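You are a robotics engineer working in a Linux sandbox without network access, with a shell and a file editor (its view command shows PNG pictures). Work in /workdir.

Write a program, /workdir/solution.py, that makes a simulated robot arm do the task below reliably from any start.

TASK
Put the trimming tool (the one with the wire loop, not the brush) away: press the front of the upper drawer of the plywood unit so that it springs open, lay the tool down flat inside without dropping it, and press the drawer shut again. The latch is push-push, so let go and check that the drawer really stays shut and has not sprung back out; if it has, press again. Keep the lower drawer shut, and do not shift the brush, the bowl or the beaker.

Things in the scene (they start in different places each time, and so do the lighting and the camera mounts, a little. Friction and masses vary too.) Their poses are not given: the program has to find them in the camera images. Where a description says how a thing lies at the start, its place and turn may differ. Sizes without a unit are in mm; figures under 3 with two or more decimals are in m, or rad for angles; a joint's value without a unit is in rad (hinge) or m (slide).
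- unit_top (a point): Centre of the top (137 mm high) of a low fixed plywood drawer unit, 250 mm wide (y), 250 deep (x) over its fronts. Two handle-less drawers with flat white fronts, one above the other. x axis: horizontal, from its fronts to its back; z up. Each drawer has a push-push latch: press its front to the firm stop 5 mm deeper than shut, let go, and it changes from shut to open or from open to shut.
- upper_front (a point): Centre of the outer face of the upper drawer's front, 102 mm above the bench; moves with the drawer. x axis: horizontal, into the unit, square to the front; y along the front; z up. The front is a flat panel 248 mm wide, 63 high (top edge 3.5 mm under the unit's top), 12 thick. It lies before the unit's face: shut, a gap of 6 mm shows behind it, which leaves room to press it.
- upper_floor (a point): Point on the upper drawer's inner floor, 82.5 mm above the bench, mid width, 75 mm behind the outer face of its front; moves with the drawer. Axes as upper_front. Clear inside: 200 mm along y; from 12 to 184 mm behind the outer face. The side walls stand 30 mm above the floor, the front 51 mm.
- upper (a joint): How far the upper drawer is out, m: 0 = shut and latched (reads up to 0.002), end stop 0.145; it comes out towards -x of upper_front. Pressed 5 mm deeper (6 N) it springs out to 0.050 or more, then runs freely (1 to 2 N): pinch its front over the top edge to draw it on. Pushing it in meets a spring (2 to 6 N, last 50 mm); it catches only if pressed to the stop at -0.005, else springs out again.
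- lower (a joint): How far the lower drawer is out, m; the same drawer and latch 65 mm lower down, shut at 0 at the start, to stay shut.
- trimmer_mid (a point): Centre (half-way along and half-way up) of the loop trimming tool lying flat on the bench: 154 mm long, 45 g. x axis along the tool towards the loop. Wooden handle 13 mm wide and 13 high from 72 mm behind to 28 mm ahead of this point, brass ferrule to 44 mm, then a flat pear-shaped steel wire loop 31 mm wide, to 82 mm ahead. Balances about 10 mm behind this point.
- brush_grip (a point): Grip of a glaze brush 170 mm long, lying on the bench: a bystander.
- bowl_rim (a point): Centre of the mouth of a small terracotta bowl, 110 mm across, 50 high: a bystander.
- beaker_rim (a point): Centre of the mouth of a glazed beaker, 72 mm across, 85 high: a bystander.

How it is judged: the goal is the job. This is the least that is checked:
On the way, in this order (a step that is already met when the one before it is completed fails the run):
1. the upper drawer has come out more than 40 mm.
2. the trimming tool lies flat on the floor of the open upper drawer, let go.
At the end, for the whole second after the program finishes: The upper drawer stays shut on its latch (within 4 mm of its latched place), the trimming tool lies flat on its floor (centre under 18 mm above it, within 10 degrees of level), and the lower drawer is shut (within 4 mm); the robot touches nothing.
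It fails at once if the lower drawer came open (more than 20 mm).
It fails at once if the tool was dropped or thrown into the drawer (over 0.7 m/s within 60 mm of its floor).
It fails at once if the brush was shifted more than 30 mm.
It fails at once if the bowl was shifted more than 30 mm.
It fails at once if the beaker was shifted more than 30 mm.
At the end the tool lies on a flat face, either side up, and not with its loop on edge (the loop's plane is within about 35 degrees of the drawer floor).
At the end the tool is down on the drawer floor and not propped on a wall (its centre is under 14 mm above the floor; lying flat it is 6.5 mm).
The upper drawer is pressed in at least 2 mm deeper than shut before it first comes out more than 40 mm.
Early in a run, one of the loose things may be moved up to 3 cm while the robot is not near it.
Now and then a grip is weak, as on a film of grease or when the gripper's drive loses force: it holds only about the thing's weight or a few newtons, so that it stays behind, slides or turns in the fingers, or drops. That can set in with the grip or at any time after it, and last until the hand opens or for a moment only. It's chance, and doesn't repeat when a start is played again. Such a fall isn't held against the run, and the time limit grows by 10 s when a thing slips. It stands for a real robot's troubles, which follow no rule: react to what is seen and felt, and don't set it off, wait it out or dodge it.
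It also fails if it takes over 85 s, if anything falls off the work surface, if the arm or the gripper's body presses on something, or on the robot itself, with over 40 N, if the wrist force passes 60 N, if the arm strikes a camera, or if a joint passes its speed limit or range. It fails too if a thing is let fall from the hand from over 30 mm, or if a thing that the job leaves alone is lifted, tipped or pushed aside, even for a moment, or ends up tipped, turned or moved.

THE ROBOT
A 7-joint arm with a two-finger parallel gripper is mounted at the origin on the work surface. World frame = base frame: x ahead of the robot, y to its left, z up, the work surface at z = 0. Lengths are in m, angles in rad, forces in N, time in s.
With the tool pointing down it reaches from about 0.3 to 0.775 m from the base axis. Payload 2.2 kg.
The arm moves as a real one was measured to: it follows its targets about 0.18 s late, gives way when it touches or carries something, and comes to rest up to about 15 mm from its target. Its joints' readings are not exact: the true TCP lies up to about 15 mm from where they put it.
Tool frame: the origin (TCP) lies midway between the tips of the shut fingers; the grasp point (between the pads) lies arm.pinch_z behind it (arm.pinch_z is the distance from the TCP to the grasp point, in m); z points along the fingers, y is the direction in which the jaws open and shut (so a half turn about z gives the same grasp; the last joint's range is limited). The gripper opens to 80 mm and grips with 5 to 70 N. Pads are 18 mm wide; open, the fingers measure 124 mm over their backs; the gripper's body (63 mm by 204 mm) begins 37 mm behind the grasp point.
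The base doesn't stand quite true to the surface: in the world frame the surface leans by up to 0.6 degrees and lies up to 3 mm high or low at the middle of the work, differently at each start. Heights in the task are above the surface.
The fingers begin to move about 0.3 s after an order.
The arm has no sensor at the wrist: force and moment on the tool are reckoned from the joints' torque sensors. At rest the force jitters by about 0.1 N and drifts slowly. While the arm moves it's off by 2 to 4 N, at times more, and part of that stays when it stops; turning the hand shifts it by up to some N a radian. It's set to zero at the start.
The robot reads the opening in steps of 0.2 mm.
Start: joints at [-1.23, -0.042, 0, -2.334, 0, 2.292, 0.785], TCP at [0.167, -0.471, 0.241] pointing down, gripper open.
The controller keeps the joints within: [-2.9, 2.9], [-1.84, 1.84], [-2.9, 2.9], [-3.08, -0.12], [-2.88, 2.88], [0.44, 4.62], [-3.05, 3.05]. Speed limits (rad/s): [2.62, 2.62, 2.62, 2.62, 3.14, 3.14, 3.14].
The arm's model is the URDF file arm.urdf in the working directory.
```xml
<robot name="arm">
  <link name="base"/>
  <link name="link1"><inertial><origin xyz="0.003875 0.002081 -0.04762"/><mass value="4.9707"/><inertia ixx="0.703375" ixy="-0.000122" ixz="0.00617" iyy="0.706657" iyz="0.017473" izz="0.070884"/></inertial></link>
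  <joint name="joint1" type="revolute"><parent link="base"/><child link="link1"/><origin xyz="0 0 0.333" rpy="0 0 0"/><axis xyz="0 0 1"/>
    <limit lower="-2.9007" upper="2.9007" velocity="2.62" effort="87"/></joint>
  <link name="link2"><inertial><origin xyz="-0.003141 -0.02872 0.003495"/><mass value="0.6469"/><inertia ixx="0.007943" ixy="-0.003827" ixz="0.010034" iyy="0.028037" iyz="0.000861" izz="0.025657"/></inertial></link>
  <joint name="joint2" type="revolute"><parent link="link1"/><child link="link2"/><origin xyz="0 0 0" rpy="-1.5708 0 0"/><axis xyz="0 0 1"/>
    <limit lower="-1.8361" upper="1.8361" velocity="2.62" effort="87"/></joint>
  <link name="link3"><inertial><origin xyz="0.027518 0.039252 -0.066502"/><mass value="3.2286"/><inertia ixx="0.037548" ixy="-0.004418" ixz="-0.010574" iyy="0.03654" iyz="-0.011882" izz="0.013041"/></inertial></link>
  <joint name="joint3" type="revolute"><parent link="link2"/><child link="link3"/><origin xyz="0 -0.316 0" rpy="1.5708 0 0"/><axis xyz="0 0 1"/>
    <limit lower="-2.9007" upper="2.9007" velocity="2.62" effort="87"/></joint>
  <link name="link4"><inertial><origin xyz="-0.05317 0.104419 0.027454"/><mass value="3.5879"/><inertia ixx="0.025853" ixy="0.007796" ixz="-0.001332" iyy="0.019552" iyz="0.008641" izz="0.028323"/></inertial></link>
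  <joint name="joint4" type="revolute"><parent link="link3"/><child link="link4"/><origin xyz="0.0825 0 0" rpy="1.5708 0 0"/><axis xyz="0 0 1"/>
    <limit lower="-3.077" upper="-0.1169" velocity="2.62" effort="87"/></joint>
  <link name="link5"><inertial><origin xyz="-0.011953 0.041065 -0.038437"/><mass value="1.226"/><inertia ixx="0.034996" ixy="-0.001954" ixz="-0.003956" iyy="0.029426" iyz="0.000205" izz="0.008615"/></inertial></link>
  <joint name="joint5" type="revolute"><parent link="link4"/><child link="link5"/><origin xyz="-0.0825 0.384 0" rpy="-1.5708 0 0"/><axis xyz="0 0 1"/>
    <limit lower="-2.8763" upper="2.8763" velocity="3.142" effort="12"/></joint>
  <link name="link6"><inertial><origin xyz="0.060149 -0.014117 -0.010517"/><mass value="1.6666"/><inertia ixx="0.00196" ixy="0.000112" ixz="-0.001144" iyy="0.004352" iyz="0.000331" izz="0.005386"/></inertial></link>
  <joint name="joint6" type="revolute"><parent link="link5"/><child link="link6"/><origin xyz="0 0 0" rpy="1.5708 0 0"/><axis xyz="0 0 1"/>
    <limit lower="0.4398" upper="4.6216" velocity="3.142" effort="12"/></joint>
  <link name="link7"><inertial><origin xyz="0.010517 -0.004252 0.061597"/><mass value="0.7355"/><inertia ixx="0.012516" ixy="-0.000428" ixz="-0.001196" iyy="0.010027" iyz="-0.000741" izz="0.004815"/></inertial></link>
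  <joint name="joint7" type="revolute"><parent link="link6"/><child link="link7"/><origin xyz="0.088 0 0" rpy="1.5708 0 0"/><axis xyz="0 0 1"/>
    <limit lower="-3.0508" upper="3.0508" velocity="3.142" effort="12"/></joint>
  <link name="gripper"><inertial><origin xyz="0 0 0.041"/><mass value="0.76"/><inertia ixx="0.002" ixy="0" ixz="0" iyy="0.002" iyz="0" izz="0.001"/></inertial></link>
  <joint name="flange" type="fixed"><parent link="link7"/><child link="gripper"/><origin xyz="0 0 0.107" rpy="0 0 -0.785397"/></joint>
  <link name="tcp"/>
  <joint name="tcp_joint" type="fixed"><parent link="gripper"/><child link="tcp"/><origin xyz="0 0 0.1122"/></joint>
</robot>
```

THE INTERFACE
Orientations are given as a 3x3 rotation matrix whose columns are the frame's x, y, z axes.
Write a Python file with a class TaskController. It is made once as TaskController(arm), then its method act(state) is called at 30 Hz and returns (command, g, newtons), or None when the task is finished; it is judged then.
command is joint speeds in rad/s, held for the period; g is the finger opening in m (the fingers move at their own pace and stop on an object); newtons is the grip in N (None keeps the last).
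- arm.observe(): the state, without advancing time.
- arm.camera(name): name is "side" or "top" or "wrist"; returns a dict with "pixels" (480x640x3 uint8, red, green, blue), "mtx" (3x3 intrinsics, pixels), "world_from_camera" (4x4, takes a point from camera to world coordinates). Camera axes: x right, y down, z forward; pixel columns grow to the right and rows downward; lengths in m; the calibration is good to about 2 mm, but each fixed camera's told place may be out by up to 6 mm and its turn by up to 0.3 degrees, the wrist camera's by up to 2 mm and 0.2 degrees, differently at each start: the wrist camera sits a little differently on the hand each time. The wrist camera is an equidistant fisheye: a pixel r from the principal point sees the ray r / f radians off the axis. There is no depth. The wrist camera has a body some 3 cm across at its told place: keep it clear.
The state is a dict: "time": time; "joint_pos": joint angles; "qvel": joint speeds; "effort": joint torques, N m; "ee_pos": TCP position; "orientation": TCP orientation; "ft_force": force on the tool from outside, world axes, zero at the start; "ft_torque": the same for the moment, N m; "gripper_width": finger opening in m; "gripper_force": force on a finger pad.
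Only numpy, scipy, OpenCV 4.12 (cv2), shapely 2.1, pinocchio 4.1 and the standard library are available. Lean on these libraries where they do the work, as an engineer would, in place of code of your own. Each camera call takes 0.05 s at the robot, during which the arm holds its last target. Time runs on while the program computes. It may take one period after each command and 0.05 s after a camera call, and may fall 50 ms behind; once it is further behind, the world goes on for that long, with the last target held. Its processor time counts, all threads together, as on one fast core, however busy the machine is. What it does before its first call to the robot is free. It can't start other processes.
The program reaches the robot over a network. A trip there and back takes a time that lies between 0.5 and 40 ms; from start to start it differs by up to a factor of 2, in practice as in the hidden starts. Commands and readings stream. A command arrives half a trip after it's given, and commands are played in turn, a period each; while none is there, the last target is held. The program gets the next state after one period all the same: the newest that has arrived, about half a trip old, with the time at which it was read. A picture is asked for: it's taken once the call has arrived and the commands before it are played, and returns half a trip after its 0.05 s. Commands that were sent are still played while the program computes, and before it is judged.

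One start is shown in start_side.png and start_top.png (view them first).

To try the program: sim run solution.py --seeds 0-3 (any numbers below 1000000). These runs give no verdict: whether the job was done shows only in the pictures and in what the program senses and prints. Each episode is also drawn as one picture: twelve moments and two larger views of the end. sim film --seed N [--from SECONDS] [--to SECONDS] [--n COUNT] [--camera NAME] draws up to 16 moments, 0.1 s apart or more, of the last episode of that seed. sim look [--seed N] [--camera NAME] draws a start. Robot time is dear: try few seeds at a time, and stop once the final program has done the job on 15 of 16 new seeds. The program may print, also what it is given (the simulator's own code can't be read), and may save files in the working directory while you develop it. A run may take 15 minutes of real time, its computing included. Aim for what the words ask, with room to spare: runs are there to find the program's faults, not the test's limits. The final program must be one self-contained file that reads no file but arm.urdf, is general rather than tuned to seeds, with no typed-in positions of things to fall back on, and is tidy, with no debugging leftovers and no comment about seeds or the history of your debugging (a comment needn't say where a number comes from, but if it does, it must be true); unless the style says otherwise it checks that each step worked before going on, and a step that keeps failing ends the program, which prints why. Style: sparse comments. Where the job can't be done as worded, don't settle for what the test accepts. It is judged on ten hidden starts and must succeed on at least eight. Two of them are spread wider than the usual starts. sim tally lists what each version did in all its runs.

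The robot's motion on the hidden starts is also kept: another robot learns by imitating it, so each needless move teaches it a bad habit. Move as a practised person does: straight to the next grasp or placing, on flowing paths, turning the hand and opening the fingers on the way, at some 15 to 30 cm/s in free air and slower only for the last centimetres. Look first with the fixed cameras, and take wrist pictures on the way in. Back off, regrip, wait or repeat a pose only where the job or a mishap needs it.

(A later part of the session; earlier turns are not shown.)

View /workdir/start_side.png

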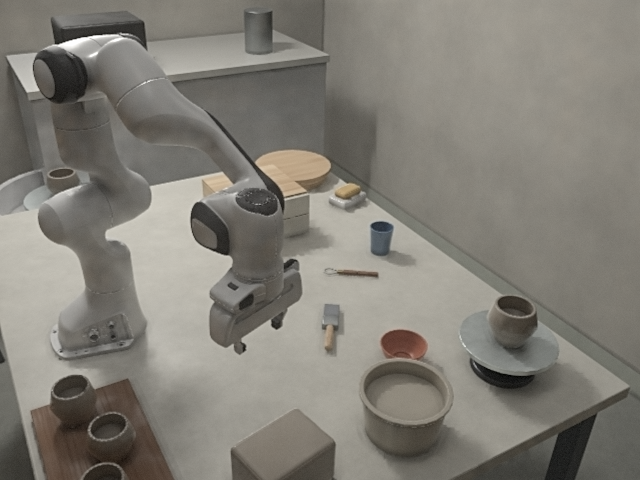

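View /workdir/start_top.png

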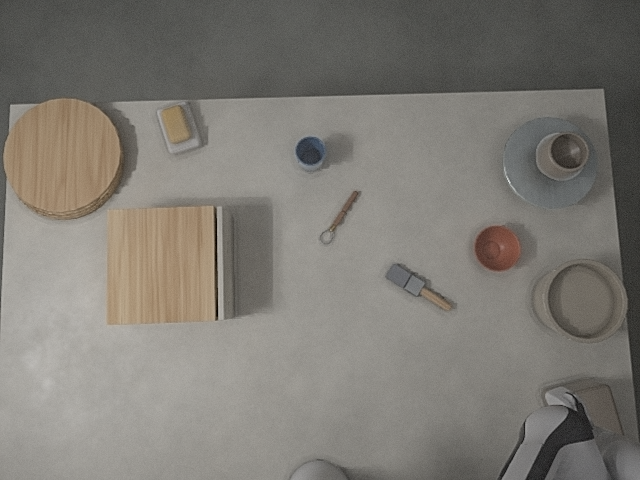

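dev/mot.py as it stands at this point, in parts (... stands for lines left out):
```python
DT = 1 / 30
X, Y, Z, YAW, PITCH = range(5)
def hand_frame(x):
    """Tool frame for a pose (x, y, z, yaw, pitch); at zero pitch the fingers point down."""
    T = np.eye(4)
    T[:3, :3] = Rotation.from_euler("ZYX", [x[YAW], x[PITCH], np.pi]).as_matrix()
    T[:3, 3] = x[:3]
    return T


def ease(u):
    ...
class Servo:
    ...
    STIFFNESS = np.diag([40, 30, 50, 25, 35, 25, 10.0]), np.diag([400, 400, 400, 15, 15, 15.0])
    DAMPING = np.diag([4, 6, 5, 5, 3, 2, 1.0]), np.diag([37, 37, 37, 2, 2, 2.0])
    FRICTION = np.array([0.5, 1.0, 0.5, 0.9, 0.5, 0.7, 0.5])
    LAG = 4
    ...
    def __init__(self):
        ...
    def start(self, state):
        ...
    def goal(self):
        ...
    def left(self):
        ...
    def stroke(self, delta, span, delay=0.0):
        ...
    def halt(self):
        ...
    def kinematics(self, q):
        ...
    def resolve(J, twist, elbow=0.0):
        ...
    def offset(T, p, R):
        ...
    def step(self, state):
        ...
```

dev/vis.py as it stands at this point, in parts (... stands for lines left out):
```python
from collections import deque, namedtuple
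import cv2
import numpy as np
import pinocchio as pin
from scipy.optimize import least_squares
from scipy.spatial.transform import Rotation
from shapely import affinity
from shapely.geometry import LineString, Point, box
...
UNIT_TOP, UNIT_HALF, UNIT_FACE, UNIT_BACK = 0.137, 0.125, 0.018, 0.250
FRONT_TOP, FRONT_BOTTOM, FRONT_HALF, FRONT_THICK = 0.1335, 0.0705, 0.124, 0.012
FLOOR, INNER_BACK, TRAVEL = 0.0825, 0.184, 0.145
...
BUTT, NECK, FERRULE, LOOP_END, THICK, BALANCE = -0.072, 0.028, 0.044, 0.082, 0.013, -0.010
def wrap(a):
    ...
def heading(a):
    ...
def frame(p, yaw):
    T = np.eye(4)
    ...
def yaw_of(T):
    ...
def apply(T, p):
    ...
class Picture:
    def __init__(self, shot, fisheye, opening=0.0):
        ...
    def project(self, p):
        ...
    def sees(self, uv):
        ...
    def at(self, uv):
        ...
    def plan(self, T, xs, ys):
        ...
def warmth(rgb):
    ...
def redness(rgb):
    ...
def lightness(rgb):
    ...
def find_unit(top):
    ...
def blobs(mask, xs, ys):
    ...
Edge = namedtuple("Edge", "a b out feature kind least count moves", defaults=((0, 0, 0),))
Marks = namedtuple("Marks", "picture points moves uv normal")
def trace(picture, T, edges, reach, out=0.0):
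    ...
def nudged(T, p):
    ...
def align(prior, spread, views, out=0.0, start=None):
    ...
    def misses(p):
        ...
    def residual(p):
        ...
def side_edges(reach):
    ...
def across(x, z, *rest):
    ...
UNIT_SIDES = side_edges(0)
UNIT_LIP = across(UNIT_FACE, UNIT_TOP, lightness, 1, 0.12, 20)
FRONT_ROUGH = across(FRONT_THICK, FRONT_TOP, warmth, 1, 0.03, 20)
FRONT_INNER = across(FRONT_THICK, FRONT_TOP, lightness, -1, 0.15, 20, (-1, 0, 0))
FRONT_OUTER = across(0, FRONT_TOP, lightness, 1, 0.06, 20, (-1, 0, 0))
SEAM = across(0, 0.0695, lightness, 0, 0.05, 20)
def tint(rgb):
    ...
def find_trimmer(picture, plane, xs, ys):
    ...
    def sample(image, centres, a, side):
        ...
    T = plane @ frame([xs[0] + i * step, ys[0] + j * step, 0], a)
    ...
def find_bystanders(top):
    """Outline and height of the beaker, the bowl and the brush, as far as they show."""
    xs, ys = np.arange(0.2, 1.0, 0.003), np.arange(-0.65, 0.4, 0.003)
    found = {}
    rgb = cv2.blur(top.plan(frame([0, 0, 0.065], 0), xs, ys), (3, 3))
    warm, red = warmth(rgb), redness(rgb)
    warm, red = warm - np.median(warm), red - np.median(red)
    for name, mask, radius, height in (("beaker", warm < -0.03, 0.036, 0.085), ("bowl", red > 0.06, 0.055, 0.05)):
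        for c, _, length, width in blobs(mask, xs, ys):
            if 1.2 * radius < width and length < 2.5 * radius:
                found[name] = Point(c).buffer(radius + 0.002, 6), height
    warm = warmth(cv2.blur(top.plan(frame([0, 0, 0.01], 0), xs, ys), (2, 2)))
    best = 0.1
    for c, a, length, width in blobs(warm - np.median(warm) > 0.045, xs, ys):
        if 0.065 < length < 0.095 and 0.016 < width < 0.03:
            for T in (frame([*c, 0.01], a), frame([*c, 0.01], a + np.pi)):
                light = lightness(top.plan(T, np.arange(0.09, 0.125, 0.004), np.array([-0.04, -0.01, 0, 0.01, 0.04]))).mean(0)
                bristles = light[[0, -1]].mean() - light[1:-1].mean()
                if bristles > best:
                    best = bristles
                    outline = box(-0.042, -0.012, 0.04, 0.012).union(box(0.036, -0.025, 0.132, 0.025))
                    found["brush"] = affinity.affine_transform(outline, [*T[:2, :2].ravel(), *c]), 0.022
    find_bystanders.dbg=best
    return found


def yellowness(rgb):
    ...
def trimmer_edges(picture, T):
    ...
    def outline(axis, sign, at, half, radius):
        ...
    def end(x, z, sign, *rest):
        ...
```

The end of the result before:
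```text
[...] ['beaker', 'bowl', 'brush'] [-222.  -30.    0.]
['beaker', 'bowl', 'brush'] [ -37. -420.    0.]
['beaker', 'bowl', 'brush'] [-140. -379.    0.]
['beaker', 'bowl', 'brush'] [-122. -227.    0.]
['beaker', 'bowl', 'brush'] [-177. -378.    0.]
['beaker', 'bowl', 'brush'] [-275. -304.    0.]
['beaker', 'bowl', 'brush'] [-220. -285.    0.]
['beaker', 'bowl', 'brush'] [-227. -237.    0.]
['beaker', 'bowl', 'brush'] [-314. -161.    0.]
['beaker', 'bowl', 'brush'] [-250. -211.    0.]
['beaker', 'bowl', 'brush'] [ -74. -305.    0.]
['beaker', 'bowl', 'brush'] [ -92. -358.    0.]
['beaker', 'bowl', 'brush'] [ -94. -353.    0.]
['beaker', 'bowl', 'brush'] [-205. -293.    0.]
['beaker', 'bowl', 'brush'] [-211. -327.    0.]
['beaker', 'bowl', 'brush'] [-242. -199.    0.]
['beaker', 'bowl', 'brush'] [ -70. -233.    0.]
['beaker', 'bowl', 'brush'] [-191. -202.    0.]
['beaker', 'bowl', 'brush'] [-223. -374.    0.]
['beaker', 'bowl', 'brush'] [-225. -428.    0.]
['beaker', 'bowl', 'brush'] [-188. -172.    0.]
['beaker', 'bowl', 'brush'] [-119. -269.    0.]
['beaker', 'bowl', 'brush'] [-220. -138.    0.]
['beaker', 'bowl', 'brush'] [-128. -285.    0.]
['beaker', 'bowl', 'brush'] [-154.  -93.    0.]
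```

```bash
cd /workdir; cat > solution.py <<'E'
"""Puts the loop trimming tool away in the upper push-push drawer.

The gripper's body is longer than the drawer's opening is deep, so the tool cannot be set down crosswise.
It enters at a slant, turns until its loop is under the unit's top, and is lowered until it touches the floor.
"""
from collections import deque, namedtuple
from itertools import product

import cv2
import numpy as np
import pinocchio as pin
from scipy.optimize import least_squares
from shapely import affinity
from shapely.geometry import Point, box

cv2.setNumThreads(1)

DT = 1 / 30
UP = np.array([0, 0, 1.0])
Z, YAW, PITCH = 2, 3, 4

# Unit frame: origin on the bench under the middle of the shut fronts' outer face, x into the unit.
UNIT_TOP, UNIT_HALF, UNIT_FACE, UNIT_BACK = 0.137, 0.125, 0.018, 0.250
FRONT_TOP, FRONT_THICK, SEAM_HEIGHT = 0.1335, 0.012, 0.0695
FLOOR, WALL_TOP, INNER_HALF, INNER_BACK = 0.0825, 0.1125, 0.100, 0.184
TRAVEL, SPRUNG, OVERTRAVEL = 0.145, 0.040, 0.005

# Trimmer frame: origin at its centre, x towards the loop.
BUTT, NECK, FERRULE, LOOP_CENTRE, LOOP_RADIUS = -0.072, 0.028, 0.044, 0.0665, 0.0155
HALF_THICK, BALANCE = 0.0065, -0.010
TRIMMER_OUTLINE = box(BUTT, -HALF_THICK, LOOP_CENTRE, HALF_THICK).union(Point(LOOP_CENTRE, 0).buffer(LOOP_RADIUS, 3))

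FINGER, BODY_HALF_X, BODY_HALF_Y = 0.014, 0.0315, 0.102
OPENING, GRIP, TIP_GAP = 0.040, 25.0, 0.002
PRESS_HEIGHT, CLEAR_HEIGHT, CARRY_HEIGHT, VIEW_HEIGHT = 0.118, 0.143, 0.160, 0.225
SPEED, ACCELERATION, TURN_RATE = 0.30, 1.0, 1.7


class Mishap(Exception):
    """A step went wrong in a way that a fresh look and another try may mend."""


class GiveUp(Exception):
    pass


# ---------------------------------------------------------------- geometry

def wrap(a):
    return (a + np.pi) % (2 * np.pi) - np.pi


def frame(p, yaw=0.0, pitch=0.0):
    T = np.eye(4)
    T[:3, :3], T[:3, 3] = pin.rpy.rpyToMatrix(0.0, float(pitch), float(yaw)), p
    return T


def hand_frame(pose):
    """Tool frame for a pose (x, y, z, yaw, pitch); at zero pitch the fingers point down."""
    return frame(pose[:3], pose[YAW], pose[PITCH]) @ np.diag([1.0, -1, -1, 1])


def yaw_of(T):
    return np.arctan2(T[1, 0], T[0, 0])


def pitch_of(T):
    return -np.arcsin(np.clip(T[2, 0], -1, 1))


def apply(T, p):
    return np.asarray(p, float) @ T[:3, :3].T + T[:3, 3]


def within(T, p):
    return (np.asarray(p, float) - T[:3, 3]) @ T[:3, :3]


def placed(outline, T):
    return affinity.affine_transform(outline, [*T[:2, :2].ravel(), *T[:2, 3]])


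# ---------------------------------------------------------------- seeing

class Picture:
    def __init__(self, shot, fisheye=False, opening=0.0):
        self.rgb, self.K, self.pose = shot["pixels"], shot["mtx"], shot["world_from_camera"]
        self.fisheye, self.opening = fisheye, opening

    def project(self, p):
        c = within(self.pose, p)
        if self.fisheye:
            r = np.hypot(c[..., 0], c[..., 1]) + 1e-9
            scale = np.arctan2(r, c[..., 2]) / r
        else:
            scale = 1 / c[..., 2]
        return c[..., :2] * scale[..., None] * np.diag(self.K)[:2] + self.K[:2, 2]

    def sees(self, uv):
        """Whether pixels are in the picture and, for the wrist camera, not covered by the hand."""
        u, v = uv[..., 0], uv[..., 1]
        seen = (u > 3) & (u < 636) & (v > 3) & (v < 476)
        if self.fisheye:
            side = abs(u - self.K[0, 2])
            fingers = (v > 322) & (side > 1500 * self.opening - 10) & (side < 1950 * self.opening + 130)
            seen &= ~fingers & (v < 425 - 4.5e-4 * side ** 2)
        return seen

    def at(self, uv):
        return cv2.remap(self.rgb, uv.astype(np.float32), None, cv2.INTER_LINEAR,
                         borderValue=(110, 110, 110)).astype(np.float32)

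    def grid(self, T, xs, ys):
        return self.project(apply(T, np.stack(np.broadcast_arrays(xs[:, None], ys[None, :], 0.0), -1)))

    def plan(self, T, xs, ys):
        """The picture redrawn on the xy plane of T: rows follow xs, columns follow ys."""
        return self.at(self.grid(T, xs, ys))


def warmth(rgb):
    return (rgb[..., 0] - rgb[..., 2]) / (rgb.sum(-1) + 30)


def redness(rgb):
    return (rgb[..., 0] - rgb[..., 1]) / (rgb.sum(-1) + 30)


def lightness(rgb):
    return np.log(rgb.mean(-1) + 10)


def stain(channel):
    """Along profiles that end on the background: the excess of red over a channel, zero in light and shade alike."""
    def feature(rgb):
        ground = rgb[:, -3:].mean(1, keepdims=True) + 1
        excess = rgb[..., 0] - rgb[..., channel] * ground[..., 0] / ground[..., channel]
        return excess / (rgb.sum(-1).min(1, keepdims=True) + 30)
    return feature


def blobs(mask, xs, ys):
    """Centre, long axis, length and width of each patch in a plan's mask."""
    count, labels, stats, _ = cv2.connectedComponentsWithStats(mask.astype(np.uint8))
    for k in range(1, count):
        left, row, cols, rows, area = stats[k]
        if area >= 25:
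            i, j = np.nonzero(labels[row:row + rows, left:left + cols] == k)
            p = np.c_[xs[i + row], ys[j + left]]
            var, axes = np.linalg.eigh(np.cov(p.T))
            yield p.mean(0), np.arctan2(axes[1, 1], axes[0, 1]), *np.sqrt(12 * np.maximum(var[::-1], 0))


def find_unit(top):
    """The unit's frame from overhead: a wooden square with a dark slit along its front."""
    step = 0.005
    xs, ys = np.arange(0.1, 1.0, step), np.arange(-0.7, 0.8, step)
    warm = cv2.blur(warmth(top.plan(frame(UNIT_TOP * UP), xs, ys)), (3, 3))
    wood = np.clip((warm - np.median(warm) - 0.02) / 0.03, 0, 1).astype(np.float32)
    u, v = np.meshgrid(*[np.arange(-30, 31) * step] * 2, indexing="ij")
    best = (-1,)
    for a in np.radians(np.arange(0, 90, 5)):
        d = np.maximum(abs(u * np.cos(a) + v * np.sin(a)), abs(v * np.cos(a) - u * np.sin(a)))
        inside, ring = d < 0.118, (d > 0.124) & (d < 0.145)
        score = cv2.filter2D(wood, -1, inside / inside.sum() - ring / ring.sum(), borderType=cv2.BORDER_CONSTANT)
        i, j = np.unravel_index(score.argmax(), score.shape)
        best = max(best, (score[i, j], xs[i], ys[j], a))
    score, x, y, a = best
    if score < 0.5:
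        return None

    xs, ys = np.arange(-0.15, -0.085, 0.001), np.arange(-0.1, 0.1, 0.004)
    best = (-1,)
    for yaw in (np.radians(np.arange(-6, 6.1, 0.75))[:, None] + a + np.arange(4) * np.pi / 2).ravel():
        row = lightness(top.plan(frame([x, y, UNIT_TOP], yaw), xs, ys)).mean(1)
        slit = np.minimum(row[:-14], row[14:]) - row[7:-7]
        best = max(best, (slit.max(), yaw, xs[7 + slit.argmax()]))
    unit = frame([x, y, 0], best[1]) @ frame([best[2] - (FRONT_THICK + UNIT_FACE) / 2, 0, 0])

    # Only the side that faces away from the camera shows the true outline of the top.
    side = -np.sign(within(unit, top.pose[:3, 3])[1])
    xs, ys = np.arange(0.03, 0.14, 0.003), np.arange(0.095, 0.16, 0.001)
    row = np.median(warmth(top.plan(unit @ frame(UNIT_TOP * UP), xs, side * ys)), 0)
    return unit @ frame([0, side * (ys[2 + np.argmax(row[:-4] - row[4:])] - UNIT_HALF), 0])


def find_bystanders(top):
    """Outline and height of the beaker, the bowl and the brush, as far as they show."""
    xs, ys = np.arange(0.2, 1.0, 0.003), np.arange(-0.65, 0.4, 0.003)
    found = {}
    rgb = cv2.blur(top.plan(frame(0.065 * UP), xs, ys), (3, 3))
    warm, red = warmth(rgb), redness(rgb)
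    for name, mask, radius, height in (("beaker", warm < np.median(warm) - 0.03, 0.036, 0.085),
                                       ("bowl", red > np.median(red) + 0.06, 0.055, 0.050)):
        for c, _, length, width in blobs(mask, xs, ys):
            if 1.45 * radius < width and length < 2.5 * radius:
                found[name] = Point(c).buffer(radius + 0.001, 6), height

    warm = warmth(cv2.blur(top.plan(frame(0.01 * UP), xs, ys), (2, 2)))
    best = 0.15
    for c, a, length, width in blobs(warm > np.median(warm) + 0.045, xs, ys):
        if 0.065 < length < 0.095 and 0.016 < width < 0.03:
            for T in (frame([*c, 0.01], a), frame([*c, 0.01], a + np.pi)):
                head = top.plan(T, np.arange(0.09, 0.125, 0.004), np.array([-0.04, -0.01, 0, 0.01, 0.04]))
                light = lightness(head).mean(0)
                bristles = light[[0, -1]].mean() - light[1:-1].mean()
                if bristles > best:
                    outline = box(-0.042, -0.012, 0.04, 0.012).union(box(0.036, -0.025, 0.132, 0.025))
                    best, found["brush"] = bristles, (placed(outline, T), 0.022)
    return found


def find_trimmer(picture, centre, reach, least=0.75):
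    """The trimmer's frame at the height of `centre`: a reddish bar of the right size with one brass end."""
    step = 0.002
    xs = np.arange(-reach, reach, step)
    red = redness(cv2.blur(picture.plan(frame(centre), xs, xs), (3, 3)))
    thin = cv2.morphologyEx(red, cv2.MORPH_TOPHAT, np.ones((11, 11), np.uint8))[::2, ::2]
    i, j = np.nonzero(thin > 0.018)
    if not len(i):
        return None
    spots = 2 * np.c_[j, i][np.argsort(-thin[i, j])[:1200]].astype(np.float32)
    along = np.r_[np.linspace(-0.053, 0.053, 11), -0.066, 0.066] / step

    def line(a, side):
        offsets = np.outer(along, [np.sin(a), np.cos(a)]) + np.array([np.cos(a), -np.sin(a)]) * side / step
        return cv2.remap(red, spots[:, None] + offsets.astype(np.float32), None, cv2.INTER_LINEAR,
                         borderMode=cv2.BORDER_REPLICATE)

    best = (0,)
    for a in np.radians(np.arange(0, 180, 5)):
        ridge = np.clip((line(a, 0) - np.maximum(line(a, -0.012), line(a, 0.012))) / 0.02, 0, 1)
        score = ridge[:, :11].mean(1) - 0.1 * ridge[:, 11:].sum(1)
        best = max(best, (score.max(), a, *spots[score.argmax()]))
    if best[0] < least:
        return None
    _, a, j, i = best
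    T = frame(centre + np.array([i * step - reach, j * step - reach, 0]), a)

    xs, ys = np.arange(-0.075, 0.0751, 0.001), np.arange(-0.014, 0.0141, 0.001)
    for _ in range(2):
        red = redness(cv2.blur(picture.plan(T, xs, ys), (3, 3)))
        m = cv2.moments(np.clip((red - np.maximum(red[:, :1], red[:, -1:])) / 0.01 - 0.9, 0, 1))
        if m["m00"] < 300:
            return None
        T = T @ frame([xs[0] + m["m01"] / m["m00"] * 0.001, ys[0] + m["m10"] / m["m00"] * 0.001, 0],
                      m["mu11"] / m["mu02"])
    rgb = picture.plan(T, xs, np.array([-0.002, 0, 0.002])).mean(1)
    flanks = picture.plan(T, xs, np.array([-0.012, 0.012])).mean(1)
    brass = np.convolve((warmth(rgb) - warmth(flanks)) - 1.6 * (redness(rgb) - redness(flanks)), np.ones(9), "same")
    if brass[xs < -0.03].max() > brass[xs > 0.03].max():
        T = T @ frame([0, 0, 0], np.pi)
    return T @ frame([-(BUTT + FERRULE) / 2, 0, 0])


# A model edge from a to b, across which `feature` falls (kind 1), rises (-1) or dips (0) towards `out`.
Edge = namedtuple("Edge", "a b count out feature kind least")
Marks = namedtuple("Marks", "points uv normal")


def trace(picture, T, edge, reach):
    """Looks for an edge within `reach` pixels of where T puts it."""
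    points = np.linspace(edge.a, edge.b, edge.count)
    uv = picture.project(apply(T, points))
    along = picture.project(apply(T, points + 0.01 * np.subtract(edge.b, edge.a))) - uv
    along /= np.linalg.norm(along, axis=1, keepdims=True)
    normal = along[:, ::-1] * [1, -1]
    outward = picture.project(apply(T, points + 0.001 * np.array(edge.out))) - uv
    normal *= np.sign((outward * normal).sum(1))[:, None]
    steps = np.arange(-reach - 3, reach + 4.0)
    line = uv[:, None] + steps[:, None] * normal[:, None]
    value = edge.feature(sum(picture.at(line + k * along[:, None]) for k in range(-2, 3)) / 5)
    if edge.kind:
        response = edge.kind * (2 * (value[:, 1:-3] - value[:, 3:-1]) + value[:, :-4] - value[:, 4:]) / 3
    else:
        response = np.minimum(value[:, :-4], value[:, 4:]) - value[:, 2:-2]
    response[~picture.sees(line[:, 2:-2])] = 0
    k = response[:, 1:-1].argmax(1) + 1
    before, peak, after = (response[np.arange(edge.count), k + d] for d in (-1, 0, 1))
    shift = steps[2:-2][k] + np.clip(0.5 * (after - before) / (2 * peak - before - after + 1e-9), -1, 1)
    good = (peak > edge.least) & (peak >= np.maximum(before, after)) & picture.sees(uv)
    return Marks(points[good], (uv + shift[:, None] * normal)[good], normal[good])


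def align(picture, prior, spread, passes):
    """Fits a frame to edges in passes of (edges for a frame, reach). Also gives the share of each edge that fits."""
    def moved(p):
        return prior @ pin.SE3(pin.exp3(p[3:]), p[:3].copy()).homogeneous

    def misses(marks, p):
        return ((picture.project(apply(moved(p), marks.points)) - marks.uv) * marks.normal).sum(1)

    def residual(p, marks, slack):
        r = misses(marks, p)
        return np.r_[r / (1 + (r / slack) ** 2) ** 0.3, p / spread]

    p = np.zeros(6)
    for edges_for, reach in passes:
        edges = edges_for(moved(p))
        traced = [trace(picture, moved(p), edge, reach) for edge in edges]
        marks = Marks(*map(np.concatenate, zip(*traced)))
        p = least_squares(residual, p, args=(marks, reach / 5), method="lm", x_scale=spread, max_nfev=80, ftol=1e-3).x
    return moved(p), np.array([(abs(misses(m, p)) < 2).sum() / e.count for m, e in zip(traced, edges)])


def fit_unit(picture, unit):
    """The shut unit's frame from a wrist picture taken above and before it."""
    def across(x, z, *rest):
        return Edge((x, -0.095, z), (x, 0.095, z), 20, (-1, 0, 0), *rest)

    sides = [Edge((0.026, y, UNIT_TOP), (0.12, y, UNIT_TOP), 12, (0, y, 0), warmth, 1, 0.02)
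             for y in (-UNIT_HALF, UNIT_HALF)]
    rough = [across(FRONT_THICK, FRONT_TOP, stain(2), 1, 0.02)._replace(feature=warmth)] + sides
    fine = [across(FRONT_THICK, FRONT_TOP, lightness, -1, 0.15), across(UNIT_FACE, UNIT_TOP, lightness, 1, 0.12),
            across(0, FRONT_TOP, lightness, 1, 0.06), across(0, SEAM_HEIGHT, lightness, 0, 0.05)] + sides
    T, share = align(picture, unit, np.array([0.01, 0.01, 0.006, 0.005, 0.005, 0.015]),
                     [(lambda T: rough, 55), (lambda T: fine, 9), (lambda T: fine, 4)])
    return T if share[0] > 0.5 and share.sum() > 2.2 else None


def fit_trimmer(picture, prior, spread, reach):
    """Fits the outline of handle and ferrule. Gives the frame, and how many of the two ends were seen."""
    def edges(T):
        eye = within(T, picture.pose[:3, 3])

        def grazed(axis, sign, at, half, radius):
            core = np.array([at - sign * radius, (half - radius) * (1 if sign * (eye[axis] - at) < 0 else -1)])
            ray = eye[[axis, 2]] - core
            return core + radius * sign * np.array([ray[1], -ray[0]]) / np.linalg.norm(ray)

        found = []
        for sign, at, half, radius, channel in ((-1, BUTT, HALF_THICK, 0.0025, 1), (1, FERRULE, 0.0045, 0.0005, 2)):
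            x, z = grazed(0, sign, at, half, radius)
            found.append(Edge((x, -0.002, z), (x, 0.002, z), 10, (sign, 0, 0), stain(channel), 1, 0.012))
        for sign in (-1, 1):
            y, z = grazed(1, sign, sign * HALF_THICK, HALF_THICK, 0.0025)
            found.append(Edge((BUTT + 0.006, y, z), (NECK - 0.005, y, z), 20, (0, sign, 0), stain(1), 1, 0.01))
        return found

    T, share = align(picture, prior, np.array(spread), [(edges, reach), (edges, 7), (edges, 4)])
    return (T, int((share[:2] > 0.5).sum())) if share[2:].min() > 0.14 else (prior, 0)


def measure_drawer(picture, unit):
    """How far the drawer is out, from where wood gives way to its white front."""
    xs, ys = np.arange(-TRAVEL - 0.02, 0.045, 0.001), np.arange(-0.09, 0.091, 0.005)
    uv = picture.grid(unit @ frame(FRONT_TOP * UP), xs, ys)
    warm = np.ma.masked_array(warmth(picture.at(uv)), ~picture.sees(uv))
    shown = warm.count(1) >= 6
    if shown.sum() < 30:
        return None
    row, xs = np.ma.median(warm[shown], 1).data, xs[shown]
    wood = np.clip((row - np.percentile(row, 5) - 0.025) / 0.03, 0, 1)
    rise = np.correlate(wood, np.repeat([-1, 1], 10) / 10, "valid")
    if rise.max() < 0.5:
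        return None
    x = xs[10 + rise.argmax()]
    eye = within(unit, picture.pose[:3, 3])
    if x < eye[0] and x < FRONT_THICK - 0.004:
        x = eye[0] + (x - eye[0]) * (eye[2] - FLOOR) / (eye[2] - FRONT_TOP)
    return float(np.clip(FRONT_THICK - x, 0, TRAVEL))


# ---------------------------------------------------------------- planning

# Place along the trimmer, +1 if the wrist camera is on the loop's side, the hand's pitch on the tool, its yaw.
Grasp = namedtuple("Grasp", "along flip lean yaw")
# Hand positions behind the drawer's outer face, and the tool's angles to the drawer's x axis.
Insertion = namedtuple("Insertion", "margin entry_x entry_turn x turn")

# Fingers (tips, backs), body and wrist camera as boxes in the tool frame.
HAND_PARTS = [np.array(list(product(*extent))) for extent in (
    ((-0.011, 0.011), (-OPENING / 2 - FINGER, OPENING / 2 + FINGER), (-0.018, 0)),
    ((-0.012, 0.012), (-OPENING / 2 - 0.024, OPENING / 2 + 0.024), (-0.046, -0.018)),
    ((-BODY_HALF_X, BODY_HALF_X), (-BODY_HALF_Y, BODY_HALF_Y), (-0.14, -0.046)),
    ((0, 0.092), (-0.025, 0.025), (-0.13, -0.072)))]


def clearance(pose, obstacles):
    """Least sideways gap between the hand, come straight down to a pose, and the obstacles it reaches down to."""
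    gap = 0.2
    for part in HAND_PARTS:
        p = apply(hand_frame([0, 0, pose[Z], 0, pose[PITCH]]), part)
        outline = placed(box(*p[:, :2].min(0), *p[:, :2].max(0)), frame(pose[:3], pose[YAW]))
        gap = min([gap] + [outline.distance(shape) for shape, top in obstacles if p[:, 2].min() < top + 0.006])
    return gap


def grasp_pose(tool, grasp):
    tip = apply(tool, [grasp.along, 0, TIP_GAP - HALF_THICK + 0.009 * abs(np.sin(grasp.lean))])
    yaw = grasp.yaw + wrap(yaw_of(tool) + (grasp.flip < 0) * np.pi - grasp.yaw)
    return np.r_[tip, yaw, grasp.flip * pitch_of(tool) + grasp.lean]


def reachable_yaws(yaw, p):
    """The windings of a yaw that the last joint can take with the hand over p."""
    middle = np.pi / 4 + np.arctan2(p[1], p[0])
    return [a for a in wrap(yaw) + 2 * np.pi * np.arange(-1, 2) if abs(a - middle) < 2.8]


def plan_insertion(along, out):
    """The tool's way into the drawer, butt to the front, with the most room for both tool and hand."""
    lip = UNIT_FACE + out
    turn = np.radians(np.arange(0, 81))
    c, s = np.cos(turn), np.sin(turn)
    behind, ahead = (along - BUTT) * c + HALF_THICK * s, (LOOP_CENTRE - along) * c + LOOP_RADIUS
    body = BODY_HALF_X * c + BODY_HALF_Y * s
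    low, high = FRONT_THICK + np.maximum(behind, body), np.minimum(INNER_BACK - ahead, lip - body)
    end = np.argmax(high - low)
    room = (lip - FRONT_THICK - behind - ahead) / 2
    entry = np.argmax(np.minimum(room, 0.015))
    return Insertion(min((high - low)[end] / 2, room[entry]), FRONT_THICK + room[entry] + behind[entry], turn[entry],
                     (low + high)[end] / 2, turn[end])


def entry_yaw(unit, grasp, insertion):
    """The hand's yaw on entering the drawer that is nearest to the grasp's, and the side the loop then points to."""
    square = yaw_of(unit) + (grasp.flip < 0) * np.pi
    mouth = apply(unit, [-0.06, 0, 0])
    options = [(yaw, side) for side in (-1, 1) for yaw in reachable_yaws(square + side * insertion.entry_turn, mouth)
               if any(abs(a - yaw) < 2 for a in reachable_yaws(square + side * insertion.turn, mouth))]
    return min(options, key=lambda option: abs(option[0] - grasp.yaw))


# ---------------------------------------------------------------- moving

def ease(u):
    u = min(max(u, 0.0), 1.0)
    return u * u * (3 - 2 * u)


def unease(share):
    return 0.5 - np.sin(np.arcsin(1 - 2 * np.clip(share, 0, 1)) / 3)


def span_of(delta):
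    length, angle = np.linalg.norm(delta[:3]), np.linalg.norm(delta[3:])
    return max(1.5 * length / SPEED, np.sqrt(6 * length / ACCELERATION), 1.5 * angle / TURN_RATE, np.sqrt(angle), 0.2)


class Servo:
    """Follows a path made of overlapping smooth strokes, making up for the arm's lag and friction."""

    # Joint and task-space terms of a model that was checked against the arm's logged motion.
    STIFFNESS = np.diag([40, 30, 50, 25, 35, 25, 10.0]), np.diag([400, 400, 400, 15, 15, 15.0])
    DAMPING = np.diag([4, 6, 5, 5, 3, 2, 1.0]), np.diag([37, 37, 37, 2, 2, 2.0])
    FRICTION = np.array([0.5, 0.8, 0.4, 0.9, 0.4, 0.65, 0.5])
    ERROR_CAP = np.repeat([0.006, 0.025], 3)
    LAG = 4

    def __init__(self):
        self.model = pin.buildModelFromUrdf("arm.urdf")
        self.data = self.model.createData()
        self.tcp = self.model.getFrameId("tcp")
        self.strokes, self.time = [], 0.0
        self.creep, self.drift, self.rate = np.zeros(3), np.zeros(5), np.zeros(5)
        self.error, self.integral, self.trim = np.zeros(6), np.zeros(6), np.zeros(6)
        self.friction = np.zeros(7)
        self.touching, self.blind = False, 0

    def start(self, state):
        self.q = self.sent = state["joint_pos"].copy()
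        self.smooth = self.q, self.q
        self.pose = self.base = np.r_[state["ee_pos"], yaw_of(state["orientation"]), pitch_of(state["orientation"])]
        self.past = deque([(hand_frame(self.pose), np.zeros(6))], self.LAG + 1)

    @property
    def goal(self):
        return self.base + sum(delta for delta, _, _ in self.strokes)

    @property
    def left(self):
        return max([start + span - self.time for _, start, span in self.strokes], default=0.0)

    def stroke(self, delta, span=None, delay=0.0):
        delta = np.r_[delta, np.zeros(5 - len(delta))]
        self.strokes.append((delta, self.time + delay, span or span_of(delta)))

    def halt(self, gently=False):
        self.base, self.strokes, self.creep, self.drift = self.pose, [], np.zeros(3), self.rate * gently

    def kinematics(self, q):
        J = pin.computeFrameJacobian(self.model, self.data, q, self.tcp, pin.LOCAL_WORLD_ALIGNED)
        return pin.updateFramePlacement(self.model, self.data, self.tcp).homogeneous, J

    @staticmethod
    def resolve(J, twist, elbow=0.0):
        A = np.vstack([J, [0, 0, 0.1, 0, 0, 0, 0]])
        return np.linalg.solve(A.T @ A + 1e-4 * np.eye(7), A.T @ np.r_[twist, 0.1 * elbow])

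    @staticmethod
    def offset(T, p, R):
        return np.r_[T[:3, 3] - p, pin.log3(T[:3, :3] @ R.T)]

    def advance(self):
        self.time += DT
        self.drift = self.drift + 0.22 * (np.r_[self.creep, 0, 0] - self.drift)
        self.base = self.base + self.drift * DT + sum(d for d, start, span in self.strokes if self.time >= start + span)
        self.strokes = [(d, start, span) for d, start, span in self.strokes if self.time < start + span]
        pose = self.base + sum(d * ease((self.time - start) / span) for d, start, span in self.strokes)
        self.pose, self.rate = pose, (pose - self.pose) / DT
        wanted = hand_frame(pose)
        radius = np.hypot(*pose[:2])
        if radius < 0.3:
            wanted[:2, 3] *= (0.28 + 0.02 * np.exp((radius - 0.3) / 0.02)) / radius
        return wanted

    def step(self, state):
        wanted = self.advance()
        for _ in range(3):
            T, J = self.kinematics(self.q)
            self.q = self.q + self.resolve(J, self.offset(wanted, T[:3, 3], T[:3, :3]), -self.q[2])
        before, q = self.smooth
        after = q + 0.4 * (self.q - q)
        self.smooth = q, after
        speed, acceleration = (after - before) / (2 * DT), (after - 2 * q + before) / DT ** 2
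        self.past.append((self.kinematics(q)[0], J @ speed))

        # An error along the path that a little more or less delay would explain is not fed back.
        due, twist = self.past[0]
        self.error = self.offset(due, state["ee_pos"], state["orientation"])
        sweep = twist * (0.12 if self.blind else 0.025)
        error = self.error - sweep * np.clip(sweep[:3] @ self.error[:3] / (sweep[:3] @ sweep[:3] + 1e-12), -1, 1)
        error = np.clip(error, -self.ERROR_CAP, self.ERROR_CAP)
        self.blind = max(self.blind - 1, 0)
        if not self.touching:
            self.integral = np.clip(self.integral + 2.0 * DT * error, -3 * self.ERROR_CAP, 3 * self.ERROR_CAP)
        self.trim += 0.5 * (0.7 * error - self.trim)

        K, D = (joint + J.T @ task @ J for joint, task in (self.STIFFNESS, self.DAMPING))
        M = pin.crba(self.model, self.data, q) + 0.1 * np.eye(7)
        self.friction += np.clip(abs(speed) / 0.04, 0, 0.4) * (self.FRICTION * np.sign(speed) - self.friction)
        lead = np.linalg.solve(K, M @ acceleration + D @ speed + self.friction)
        target = np.clip(q + lead + self.resolve(J, self.integral + self.trim),
                         self.model.lowerPositionLimit + 0.04, self.model.upperPositionLimit - 0.04)
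        limit = 0.75 * self.model.velocityLimit
        command = np.clip((target - self.sent) / DT, -limit, limit)
        self.sent = self.sent + command * DT
        return command


# ---------------------------------------------------------------- the job

class TaskController:
    """`unit_seen`, `tool` and `bystanders` are where the overhead camera puts things.
    `unit` is where the arm's own readings put the unit, which can be two centimetres away."""

    def __init__(self, arm):
        self.arm, self.servo, self.steps = arm, Servo(), self.job()
        self.opening, self.grip = 0.08, GRIP
        self.out, self.unit_fitted, self.holding = 0.0, False, False
        self.bystanders = {}

    def act(self, state):
        self.state = state
        try:
            next(self.steps)
        except StopIteration:
            return None
        except GiveUp as why:
            print("Stopped:", why)
            return None
        return self.servo.step(state), self.opening, self.grip

    def job(self):
        self.servo.start(self.state)
        self.first_look()
        stowed, mishaps = False, 0
        while not stowed:
            try:
                if mishaps and self.lost:
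                    stowed = yield from self.recover()
                    if stowed:
                        break
                stowed = yield from self.next_step()
            except Mishap as why:
                mishaps += 1
                if mishaps > 5:
                    raise GiveUp(f"too many mishaps, the last being that {why}")
                print(f"{self.state['time']:.1f} s: {why}; looking again")
                self.lost, self.holding, self.servo.touching = True, False, False
                self.servo.halt(gently=True)
        yield from self.shut_drawer()

    def next_step(self):
        """Does whichever step is due. True once the tool lies in the drawer."""
        self.steps_taken += 1
        if self.steps_taken > 12:
            raise GiveUp("the tool cannot be brought into the drawer")
        limit = self.travel_limit()
        grasp = self.plan_grasp(max(limit, self.out), direct=True)
        if grasp is None:
            yield from self.shift_tool()
        elif self.out < limit - 0.012:
            yield from self.open_drawer()
        else:
            tool = yield from self.pick(grasp)
            yield from self.stow(grasp, tool)
            return True
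        return False

    # ------------------------------------------------------------ looking

    def wrist(self):
        self.servo.blind = 10
        return Picture(self.arm.camera("wrist"), True, self.state["gripper_width"])

    def first_look(self):
        for _ in range(3):
            top = Picture(self.arm.camera("top"))
            self.unit = self.unit_seen = find_unit(top)
            self.tool = find_trimmer(top, np.array([0.52, -0.1, HALF_THICK]), 0.42)
            self.bystanders.update(find_bystanders(top))
            if self.unit is not None and self.tool is not None:
                self.home, self.lost, self.steps_taken = self.tool, False, 0
                return
        raise GiveUp("the overhead camera does not show both the drawer unit and the trimming tool")

    def survey(self):
        """Notes from overhead whether anything has been moved."""
        top = Picture(self.arm.camera("top"))
        self.bystanders.update(find_bystanders(top))
        tool = find_trimmer(top, self.tool[:3, 3], 0.13, least=0.93)
        if tool is not None:
            self.tool = tool

    def drawer_out(self):
        out = measure_drawer(self.wrist(), self.unit)
        for _ in range(2):
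            if out is None:
                yield from self.move(0.025 * UP)
                out = measure_drawer(self.wrist(), self.unit)
        if out is None:
            raise GiveUp("the drawer's front cannot be made out")
        self.out = out

    @property
    def shift(self):
        return self.unit[:3, 3] - self.unit_seen[:3, 3]

    def lies_in_drawer(self, tool):
        x, y, z = within(self.unit, tool[:3, 3])
        return (0 < x + self.out < INNER_BACK and abs(y) < INNER_HALF and abs(z - FLOOR - HALF_THICK) < 0.009
                and abs(pitch_of(tool)) < np.radians(9))

    # ------------------------------------------------------------ choosing

    def obstacles(self, out, hollow=False):
        shapes = [(box(UNIT_FACE if hollow else -out, -UNIT_HALF, UNIT_BACK, UNIT_HALF), UNIT_TOP)]
        if hollow:
            shapes.append((box(-out, -UNIT_HALF, FRONT_THICK - out, UNIT_HALF), FRONT_TOP))
            shapes += [(box(-out, y * INNER_HALF, UNIT_FACE, y * UNIT_HALF), WALL_TOP) for y in (-1, 1)]
        return [(placed(shape, self.unit_seen), top) for shape, top in shapes] + list(self.bystanders.values())

    def travel_limit(self):
        """How far the drawer can come out without nearing the beaker."""
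        if "beaker" not in self.bystanders:
            return TRAVEL
        for out in np.arange(TRAVEL, 0.075, -0.002):
            if self.obstacles(out)[0][0].distance(self.bystanders["beaker"][0]) > 0.010:
                return out
        raise GiveUp("the beaker stands so close that the drawer cannot open far enough")

    def room(self, tool, pose, out):
        """Sideways room for the hand at a grasp, and for the tool on its way up."""
        raised = tool[2, 3] > FLOOR / 2
        obstacles = self.obstacles(out, hollow=raised)
        gap = clearance(pose, obstacles)
        return gap if raised else min(gap, placed(TRIMMER_OUTLINE, tool).distance(obstacles[0][0]))

    def plan_grasp(self, out, direct, tool=None, least=0.009):
        """A direct grasp is one that the tool can be laid in the drawer with."""
        tool = self.tool if tool is None else tool
        best, best_cost = None, np.inf
        leans = [0.0] if direct else np.radians([0, 15, -15, 30, -30])
        alongs = np.arange(-0.035 if direct else -0.06, 0.0176, 0.005)
        for lean, along in product(leans, sorted(alongs, key=lambda a: abs(a - BALANCE))):
            awkward = 30 * abs(along - BALANCE) + 2 * abs(lean)
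            insertion = plan_insertion(along, out)
            if awkward >= best_cost or direct and insertion.margin < 0.005:
                continue
            for flip in (1, -1):
                for yaw in reachable_yaws(yaw_of(tool) + (flip < 0) * np.pi, tool[:3, 3]):
                    grasp = Grasp(along, flip, lean, yaw)
                    room = self.room(tool, grasp_pose(tool, grasp), out)
                    cost = awkward + 100 * max(0.02 - room, 0) + 0.15 * abs(yaw - self.servo.goal[YAW])
                    if direct:
                        cost += 0.15 * abs(entry_yaw(self.unit, grasp, insertion)[0] - yaw)
                        cost += 150 * max(0.009 - insertion.margin, 0)
                    if room > least and cost < best_cost:
                        best, best_cost = grasp, cost
        return best

    def free_spot(self, near):
        """The place on the bench nearest to `near` from which the tool can be taken with the drawer open."""
        limit = self.travel_limit()
        obstacles = self.obstacles(max(limit, self.out))
        moves = product(np.arange(0, 0.19, 0.02), np.radians(np.arange(0, 360, 30)), np.radians([0, 30, -30, 60, -60]))
        for length, bearing, turn in sorted(moves, key=lambda m: m[0] + 0.06 * abs(m[2])):
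            p = near[:2, 3] + length * np.array([np.cos(bearing), np.sin(bearing)])
            spot = frame([*p, HALF_THICK], yaw_of(near) + turn)
            outline = placed(TRIMMER_OUTLINE, spot)
            if (0.36 < np.hypot(*p) < 0.70 and min(outline.distance(shape) for shape, _ in obstacles) > 0.025
                    and min(clearance(grasp_pose(spot, Grasp(BALANCE, flip, 0, 0)), obstacles) for flip in (1, -1)) > 0.025):
                return spot
        raise GiveUp("there is no free place on the bench to take the tool from")

    # ------------------------------------------------------------ motions

    def tick(self):
        yield
        if self.holding and self.state["gripper_width"] < 0.007:
            raise Mishap("the tool slipped out of the fingers")

    def wait(self, seconds):
        for _ in range(round(seconds / DT)):
            yield from self.tick()

    def until_left(self, seconds):
        while self.servo.left > seconds:
            yield from self.tick()

    def move(self, delta):
        self.servo.stroke(delta)
        yield from self.wait(self.servo.left + 0.2)

    def at_unit(self, x, z, yaw=None):
        return np.r_[apply(self.unit, [x, 0, z]), self.servo.goal[YAW] if yaw is None else yaw, 0]

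    def hop(self, goal, over, room_out=0.005, room_in=0.005, clear=None):
        """Plans up, across and down as one arc. Below `clear` the hand strays only by the room it is given."""
        start = self.servo.goal
        over = max(over, start[Z], goal[Z])
        clear = CLEAR_HEIGHT + self.shift[Z] if clear is None else clear
        rise, fall, across = over - start[Z], over - goal[Z], (goal - start) * [1, 1, 0, 1, 1]
        t_rise, t_fall, t_across = (span_of(d) for d in (rise * UP, fall * UP, across))
        sweep = np.linalg.norm(across[:2]) + 0.1 * abs(across[YAW]) + 1e-6
        leave = 0.0
        if start[Z] < clear:
            leave = max(t_rise * unease((clear - start[Z]) / max(rise, 1e-6)) - t_across * unease(room_out / sweep),
                        t_rise * unease(min(0.025, 0.5 * rise) / max(rise, 1e-6)))
        drop = max(leave + t_across - t_fall, 0.75 * t_rise if rise > 0.002 else 0.0)
        if goal[Z] < clear:
            drop = max(drop, leave + t_across * (1 - unease(room_in / sweep))
                       - t_fall * unease((over - clear) / max(fall, 1e-6)))
        self.servo.stroke(rise * UP, t_rise)
        self.servo.stroke(across, t_across, leave)
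        self.servo.stroke(-fall * UP, t_fall, drop)

    def room_here(self):
        """How far the hand can swing where it is, below the height of the drawer unit."""
        spot = Point(self.servo.goal[:2] - self.shift[:2]).buffer(0.115, 4)
        return max(0.005, min(spot.distance(shape) for shape, top in self.obstacles(self.out) if top > 0.03))

    def feel(self, direction, speed, force, furthest, rest):
        """Creeps on until something firm pushes back. False if nothing has by `furthest` along `direction`."""
        servo = self.servo
        servo.touching, servo.creep = True, speed * direction
        met = False
        while not met and servo.pose[:3] @ direction < furthest:
            yield from self.tick()
            push, behind = (rest - self.state["ft_force"]) @ direction, -servo.error[:3] @ direction
            met = push > force and behind > force / 1400 or push > force + 8
        servo.halt()
        return met

    def ease_off(self, direction):
        """Takes the load off a contact without leaving it."""
        self.servo.stroke(direction * ((self.state["ee_pos"] - self.servo.pose[:3]) @ direction + 0.0005), 0.2)

    def fingers(self, opening):
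        """Orders an opening, if not yet ordered, and waits until the fingers get there or rest on something."""
        self.opening = opening
        widths = deque(maxlen=3)
        for _ in range(45):
            yield from self.tick()
            widths.append(self.state["gripper_width"])
            if opening and widths[-1] > opening - 0.012:
                break
            if not opening and len(widths) == 3 and widths[0] < 0.024 and np.ptp(widths) < 0.0005:
                break
        return widths[-1]

    # ------------------------------------------------------------ the drawer

    def pinch_yaw(self):
        yaws = [a for side in (-1, 1) for a in reachable_yaws(yaw_of(self.unit) + side * np.pi / 2, self.unit[:3, 3])]
        return min(yaws, key=lambda a: abs(a - self.servo.goal[YAW]))

    def approach_unit(self):
        servo, yaw = self.servo, self.pinch_yaw()
        view = self.at_unit(-0.04, VIEW_HEIGHT, yaw)
        self.hop(view, view[Z], self.room_here())
        while np.linalg.norm((servo.pose - view) * [1, 1, 4, 0.2, 0]) > 0.085:
            if servo.pose[Z] > 0.06:
                self.opening = 0.0
            yield from self.tick()
        self.opening = 0.0
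        for _ in range(3):
            unit = fit_unit(self.wrist(), self.unit)
            if unit is not None:
                break
            yield from self.move(self.at_unit(-0.11, VIEW_HEIGHT + 0.02, yaw) - servo.goal)
        else:
            raise GiveUp("the wrist camera cannot make out the drawer unit")
        self.unit, self.unit_fitted = unit, True
        servo.stroke(self.at_unit(-FINGER - 0.016, PRESS_HEIGHT, self.pinch_yaw()) - servo.goal, max(0.9, servo.left + 0.2))
        yield from self.until_left(0.15)

    def go_before_front(self):
        self.opening = 0.0
        self.hop(self.at_unit(-self.out - FINGER - 0.016, PRESS_HEIGHT), CARRY_HEIGHT + self.shift[Z], self.room_here())
        yield from self.until_left(0.12)

    def press(self):
        """With the fingers shut before the front: pushes it to its firm stop. False if it stopped short."""
        inward, rest = self.unit[:3, 0], self.state["ft_force"]
        stop = self.at_unit(OVERTRAVEL - FINGER, PRESS_HEIGHT)[:3] @ inward
        if self.out > 0.02:
            self.servo.stroke((self.out - 0.03) * inward, 1.15 * span_of(self.out * inward))
        firm = yield from self.feel(inward, 0.05, 12.0, stop + 0.05, rest)
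        yield from self.wait(0.1)
        return firm and self.state["ee_pos"] @ inward > stop - 0.012

    def let_go(self, back, height):
        """Backs off the front and rises to where the wrist camera shows what the drawer did."""
        servo = self.servo
        delta = self.at_unit(back, height) - servo.goal
        span = span_of(delta * [1, 1, 0, 0, 0]) + 0.15
        servo.stroke(delta * [1, 1, 0, 0, 0], span)
        servo.stroke(delta[Z] * UP, None, 0.6 * span)
        yield from self.wait(0.6 * span)
        servo.touching = False

    def open_drawer(self):
        servo = self.servo
        for attempt in range(4):
            if self.out > SPRUNG:
                break
            if attempt == 3:
                raise GiveUp("the drawer does not spring open")
            yield from (self.go_before_front() if self.unit_fitted else self.approach_unit())
            yield from self.press()
            yield from self.let_go(-0.068, CARRY_HEIGHT - 0.005)
            yield from self.until_left(0.3)
            self.opening = OPENING
            yield from self.wait(0.4)
            yield from self.drawer_out()

        self.opening = OPENING
        self.hop(self.at_unit(FRONT_THICK / 2 - self.out, PRESS_HEIGHT, self.pinch_yaw()),
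                 CARRY_HEIGHT - 0.005 + self.shift[Z], self.room_here(), 0.003)
        yield from self.until_left(0.2)
        self.opening = 0.0
        yield from self.wait(0.35)
        servo.touching = True
        self.survey()
        width = yield from self.fingers(0.0)
        limit = self.travel_limit()
        if abs(width - FRONT_THICK) < 0.004 and self.plan_grasp(limit, direct=True) is not None:
            yield from self.draw(limit)
        self.opening = OPENING
        yield from self.wait(0.25)
        self.survey()
        yield from self.fingers(OPENING)
        servo.touching = False
        if abs(width - FRONT_THICK) >= 0.004:
            yield from self.move(self.at_unit(-self.out, CARRY_HEIGHT) - servo.goal)
            yield from self.drawer_out()

    def draw(self, out):
        """With the front pinched: slides the drawer to `out`, feeling for the end stop if that is where it goes."""
        outward, rest = -self.unit[:3, 0], self.state["ft_force"]
        gap = (self.at_unit(FRONT_THICK / 2 - out, PRESS_HEIGHT)[:3] - self.servo.goal[:3]) @ outward
        if out < TRAVEL - 0.001:
            self.servo.stroke(gap * outward, span_of(gap * outward) + 0.2)
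            yield from self.wait(self.servo.left + 0.25)
            at_stop = False
        else:
            furthest = self.servo.goal[:3] @ outward + gap + 0.025
            self.servo.stroke((gap - 0.03) * outward, span_of(gap * outward))
            at_stop = yield from self.feel(outward, 0.04, 6.0, furthest, rest)
            self.ease_off(outward)
        self.out = FRONT_THICK / 2 - within(self.unit, self.state["ee_pos"])[0]
        if at_stop and abs(self.out - TRAVEL) < 0.008:
            self.unit = self.unit @ frame([TRAVEL - self.out, 0, 0])
            self.out = TRAVEL

    def push_back(self):
        """Slides the open drawer in as far as its spring, to uncover the bench before it."""
        yield from self.go_before_front()
        self.servo.touching = True
        yield from self.move(self.at_unit(-0.056 - FINGER, PRESS_HEIGHT) - self.servo.goal)
        yield from self.let_go(-0.085, CARRY_HEIGHT)
        yield from self.wait(self.servo.left + 0.15)
        yield from self.drawer_out()

    def shut_drawer(self):
        for _ in range(4):
            yield from self.go_before_front()
            yield from self.press()
            yield from self.let_go(-0.032, CARRY_HEIGHT + 0.015)
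            yield from self.wait(self.servo.left + 0.3)
            yield from self.drawer_out()
            if self.out < 0.012:
                print(f"{self.state['time']:.1f} s: the tool is put away and the drawer stays shut")
                return
            print(f"{self.state['time']:.1f} s: the drawer is {1000 * self.out:.0f} mm out; pressing again")
        raise GiveUp("the drawer does not stay shut")

    # ------------------------------------------------------------ the tool

    def sight(self, tool, loose):
        """Finds the tool in a wrist picture near where it is thought to be."""
        picture = self.wrist()
        rough = find_trimmer(picture, tool[:3, 3], 0.12, least=0.6)
        if rough is None:
            return None
        rough = frame(rough[:3, 3], yaw_of(rough), pitch_of(tool) * np.cos(yaw_of(rough) - yaw_of(tool)))
        fitted, ends = fit_trimmer(picture, rough, [0.01, 0.01, 0.008, 0.001, 0.15 if loose else 0.003, 0.05], 24 if loose else 14)
        return fitted if ends else None

    def pick(self, grasp):
        """Grips the tool where it lies, and gives its frame as the arm reads it."""
        servo = self.servo
        tool = frame(self.shift) @ self.tool
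        raised = self.tool[2, 3] > FLOOR / 2
        room = self.room(self.tool, grasp_pose(self.tool, grasp), self.out)
        self.opening, self.grip = OPENING, GRIP
        self.hop(grasp_pose(tool, grasp) + np.r_[0.115 * UP, 0, 0], CARRY_HEIGHT + self.shift[Z], self.room_here(), 0.02)
        yield from self.until_left(0.3)
        tool = self.sight(tool, raised)
        if tool is None:
            raise Mishap("the tool is not where it was seen")
        pose = grasp_pose(tool, grasp)
        seen = frame(-self.shift) @ tool
        if abs(pose[YAW] - grasp.yaw) > 0.6 or self.unit_fitted and self.room(seen, grasp_pose(seen, grasp), self.out) < 0.002:
            raise Mishap("the tool has been moved")
        servo.stroke((pose - servo.goal) * [1, 1, 0, 1, 1], 0.5)
        servo.stroke((pose[Z] + 0.02 - servo.goal[Z]) * UP, 0.9, 0.05 if room > 0.03 else 0.3)
        yield from self.until_left(0.35)
        closer, ends = fit_trimmer(self.wrist(), tool, [0.003, 0.003, 0.002, 0.001, 0.04 if raised else 0.003, 0.03], 12)
        tool = closer if ends else tool
        pose = grasp_pose(tool, grasp)
        servo.stroke((pose - servo.goal) * [1, 1, 0, 1, 1], 0.4)
        servo.stroke((pose[Z] - servo.goal[Z]) * UP, 0.7, 0.05)
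        rest = self.state["ft_force"][Z]
        while servo.left > 0:
            if self.state["ft_force"][Z] - rest > 6 and servo.error[Z] < -0.005:
                raise Mishap("the fingers met something on the way down")
            if servo.left < 0.15:
                self.opening = 0.0
            yield from self.tick()
        yield from self.wait(0.25)
        servo.touching = True
        width = yield from self.fingers(0.0)
        servo.touching = False
        if not 0.009 < width < 0.017:
            raise Mishap("the fingers did not close on the handle")
        self.holding = True
        self.held = np.linalg.inv(self.hand()) @ tool
        self.held = hand_frame(np.zeros(5)) @ frame([self.held[0, 3], 0, -self.held[2, 3]], (grasp.flip < 0) * np.pi)
        self.held = frame([0, 0, 0], 0, grasp.lean) @ self.held if grasp.lean else self.held
        self.mount = None
        return tool

    def hand(self):
        return pin.SE3(self.state["orientation"], self.state["ee_pos"]).homogeneous
E
```

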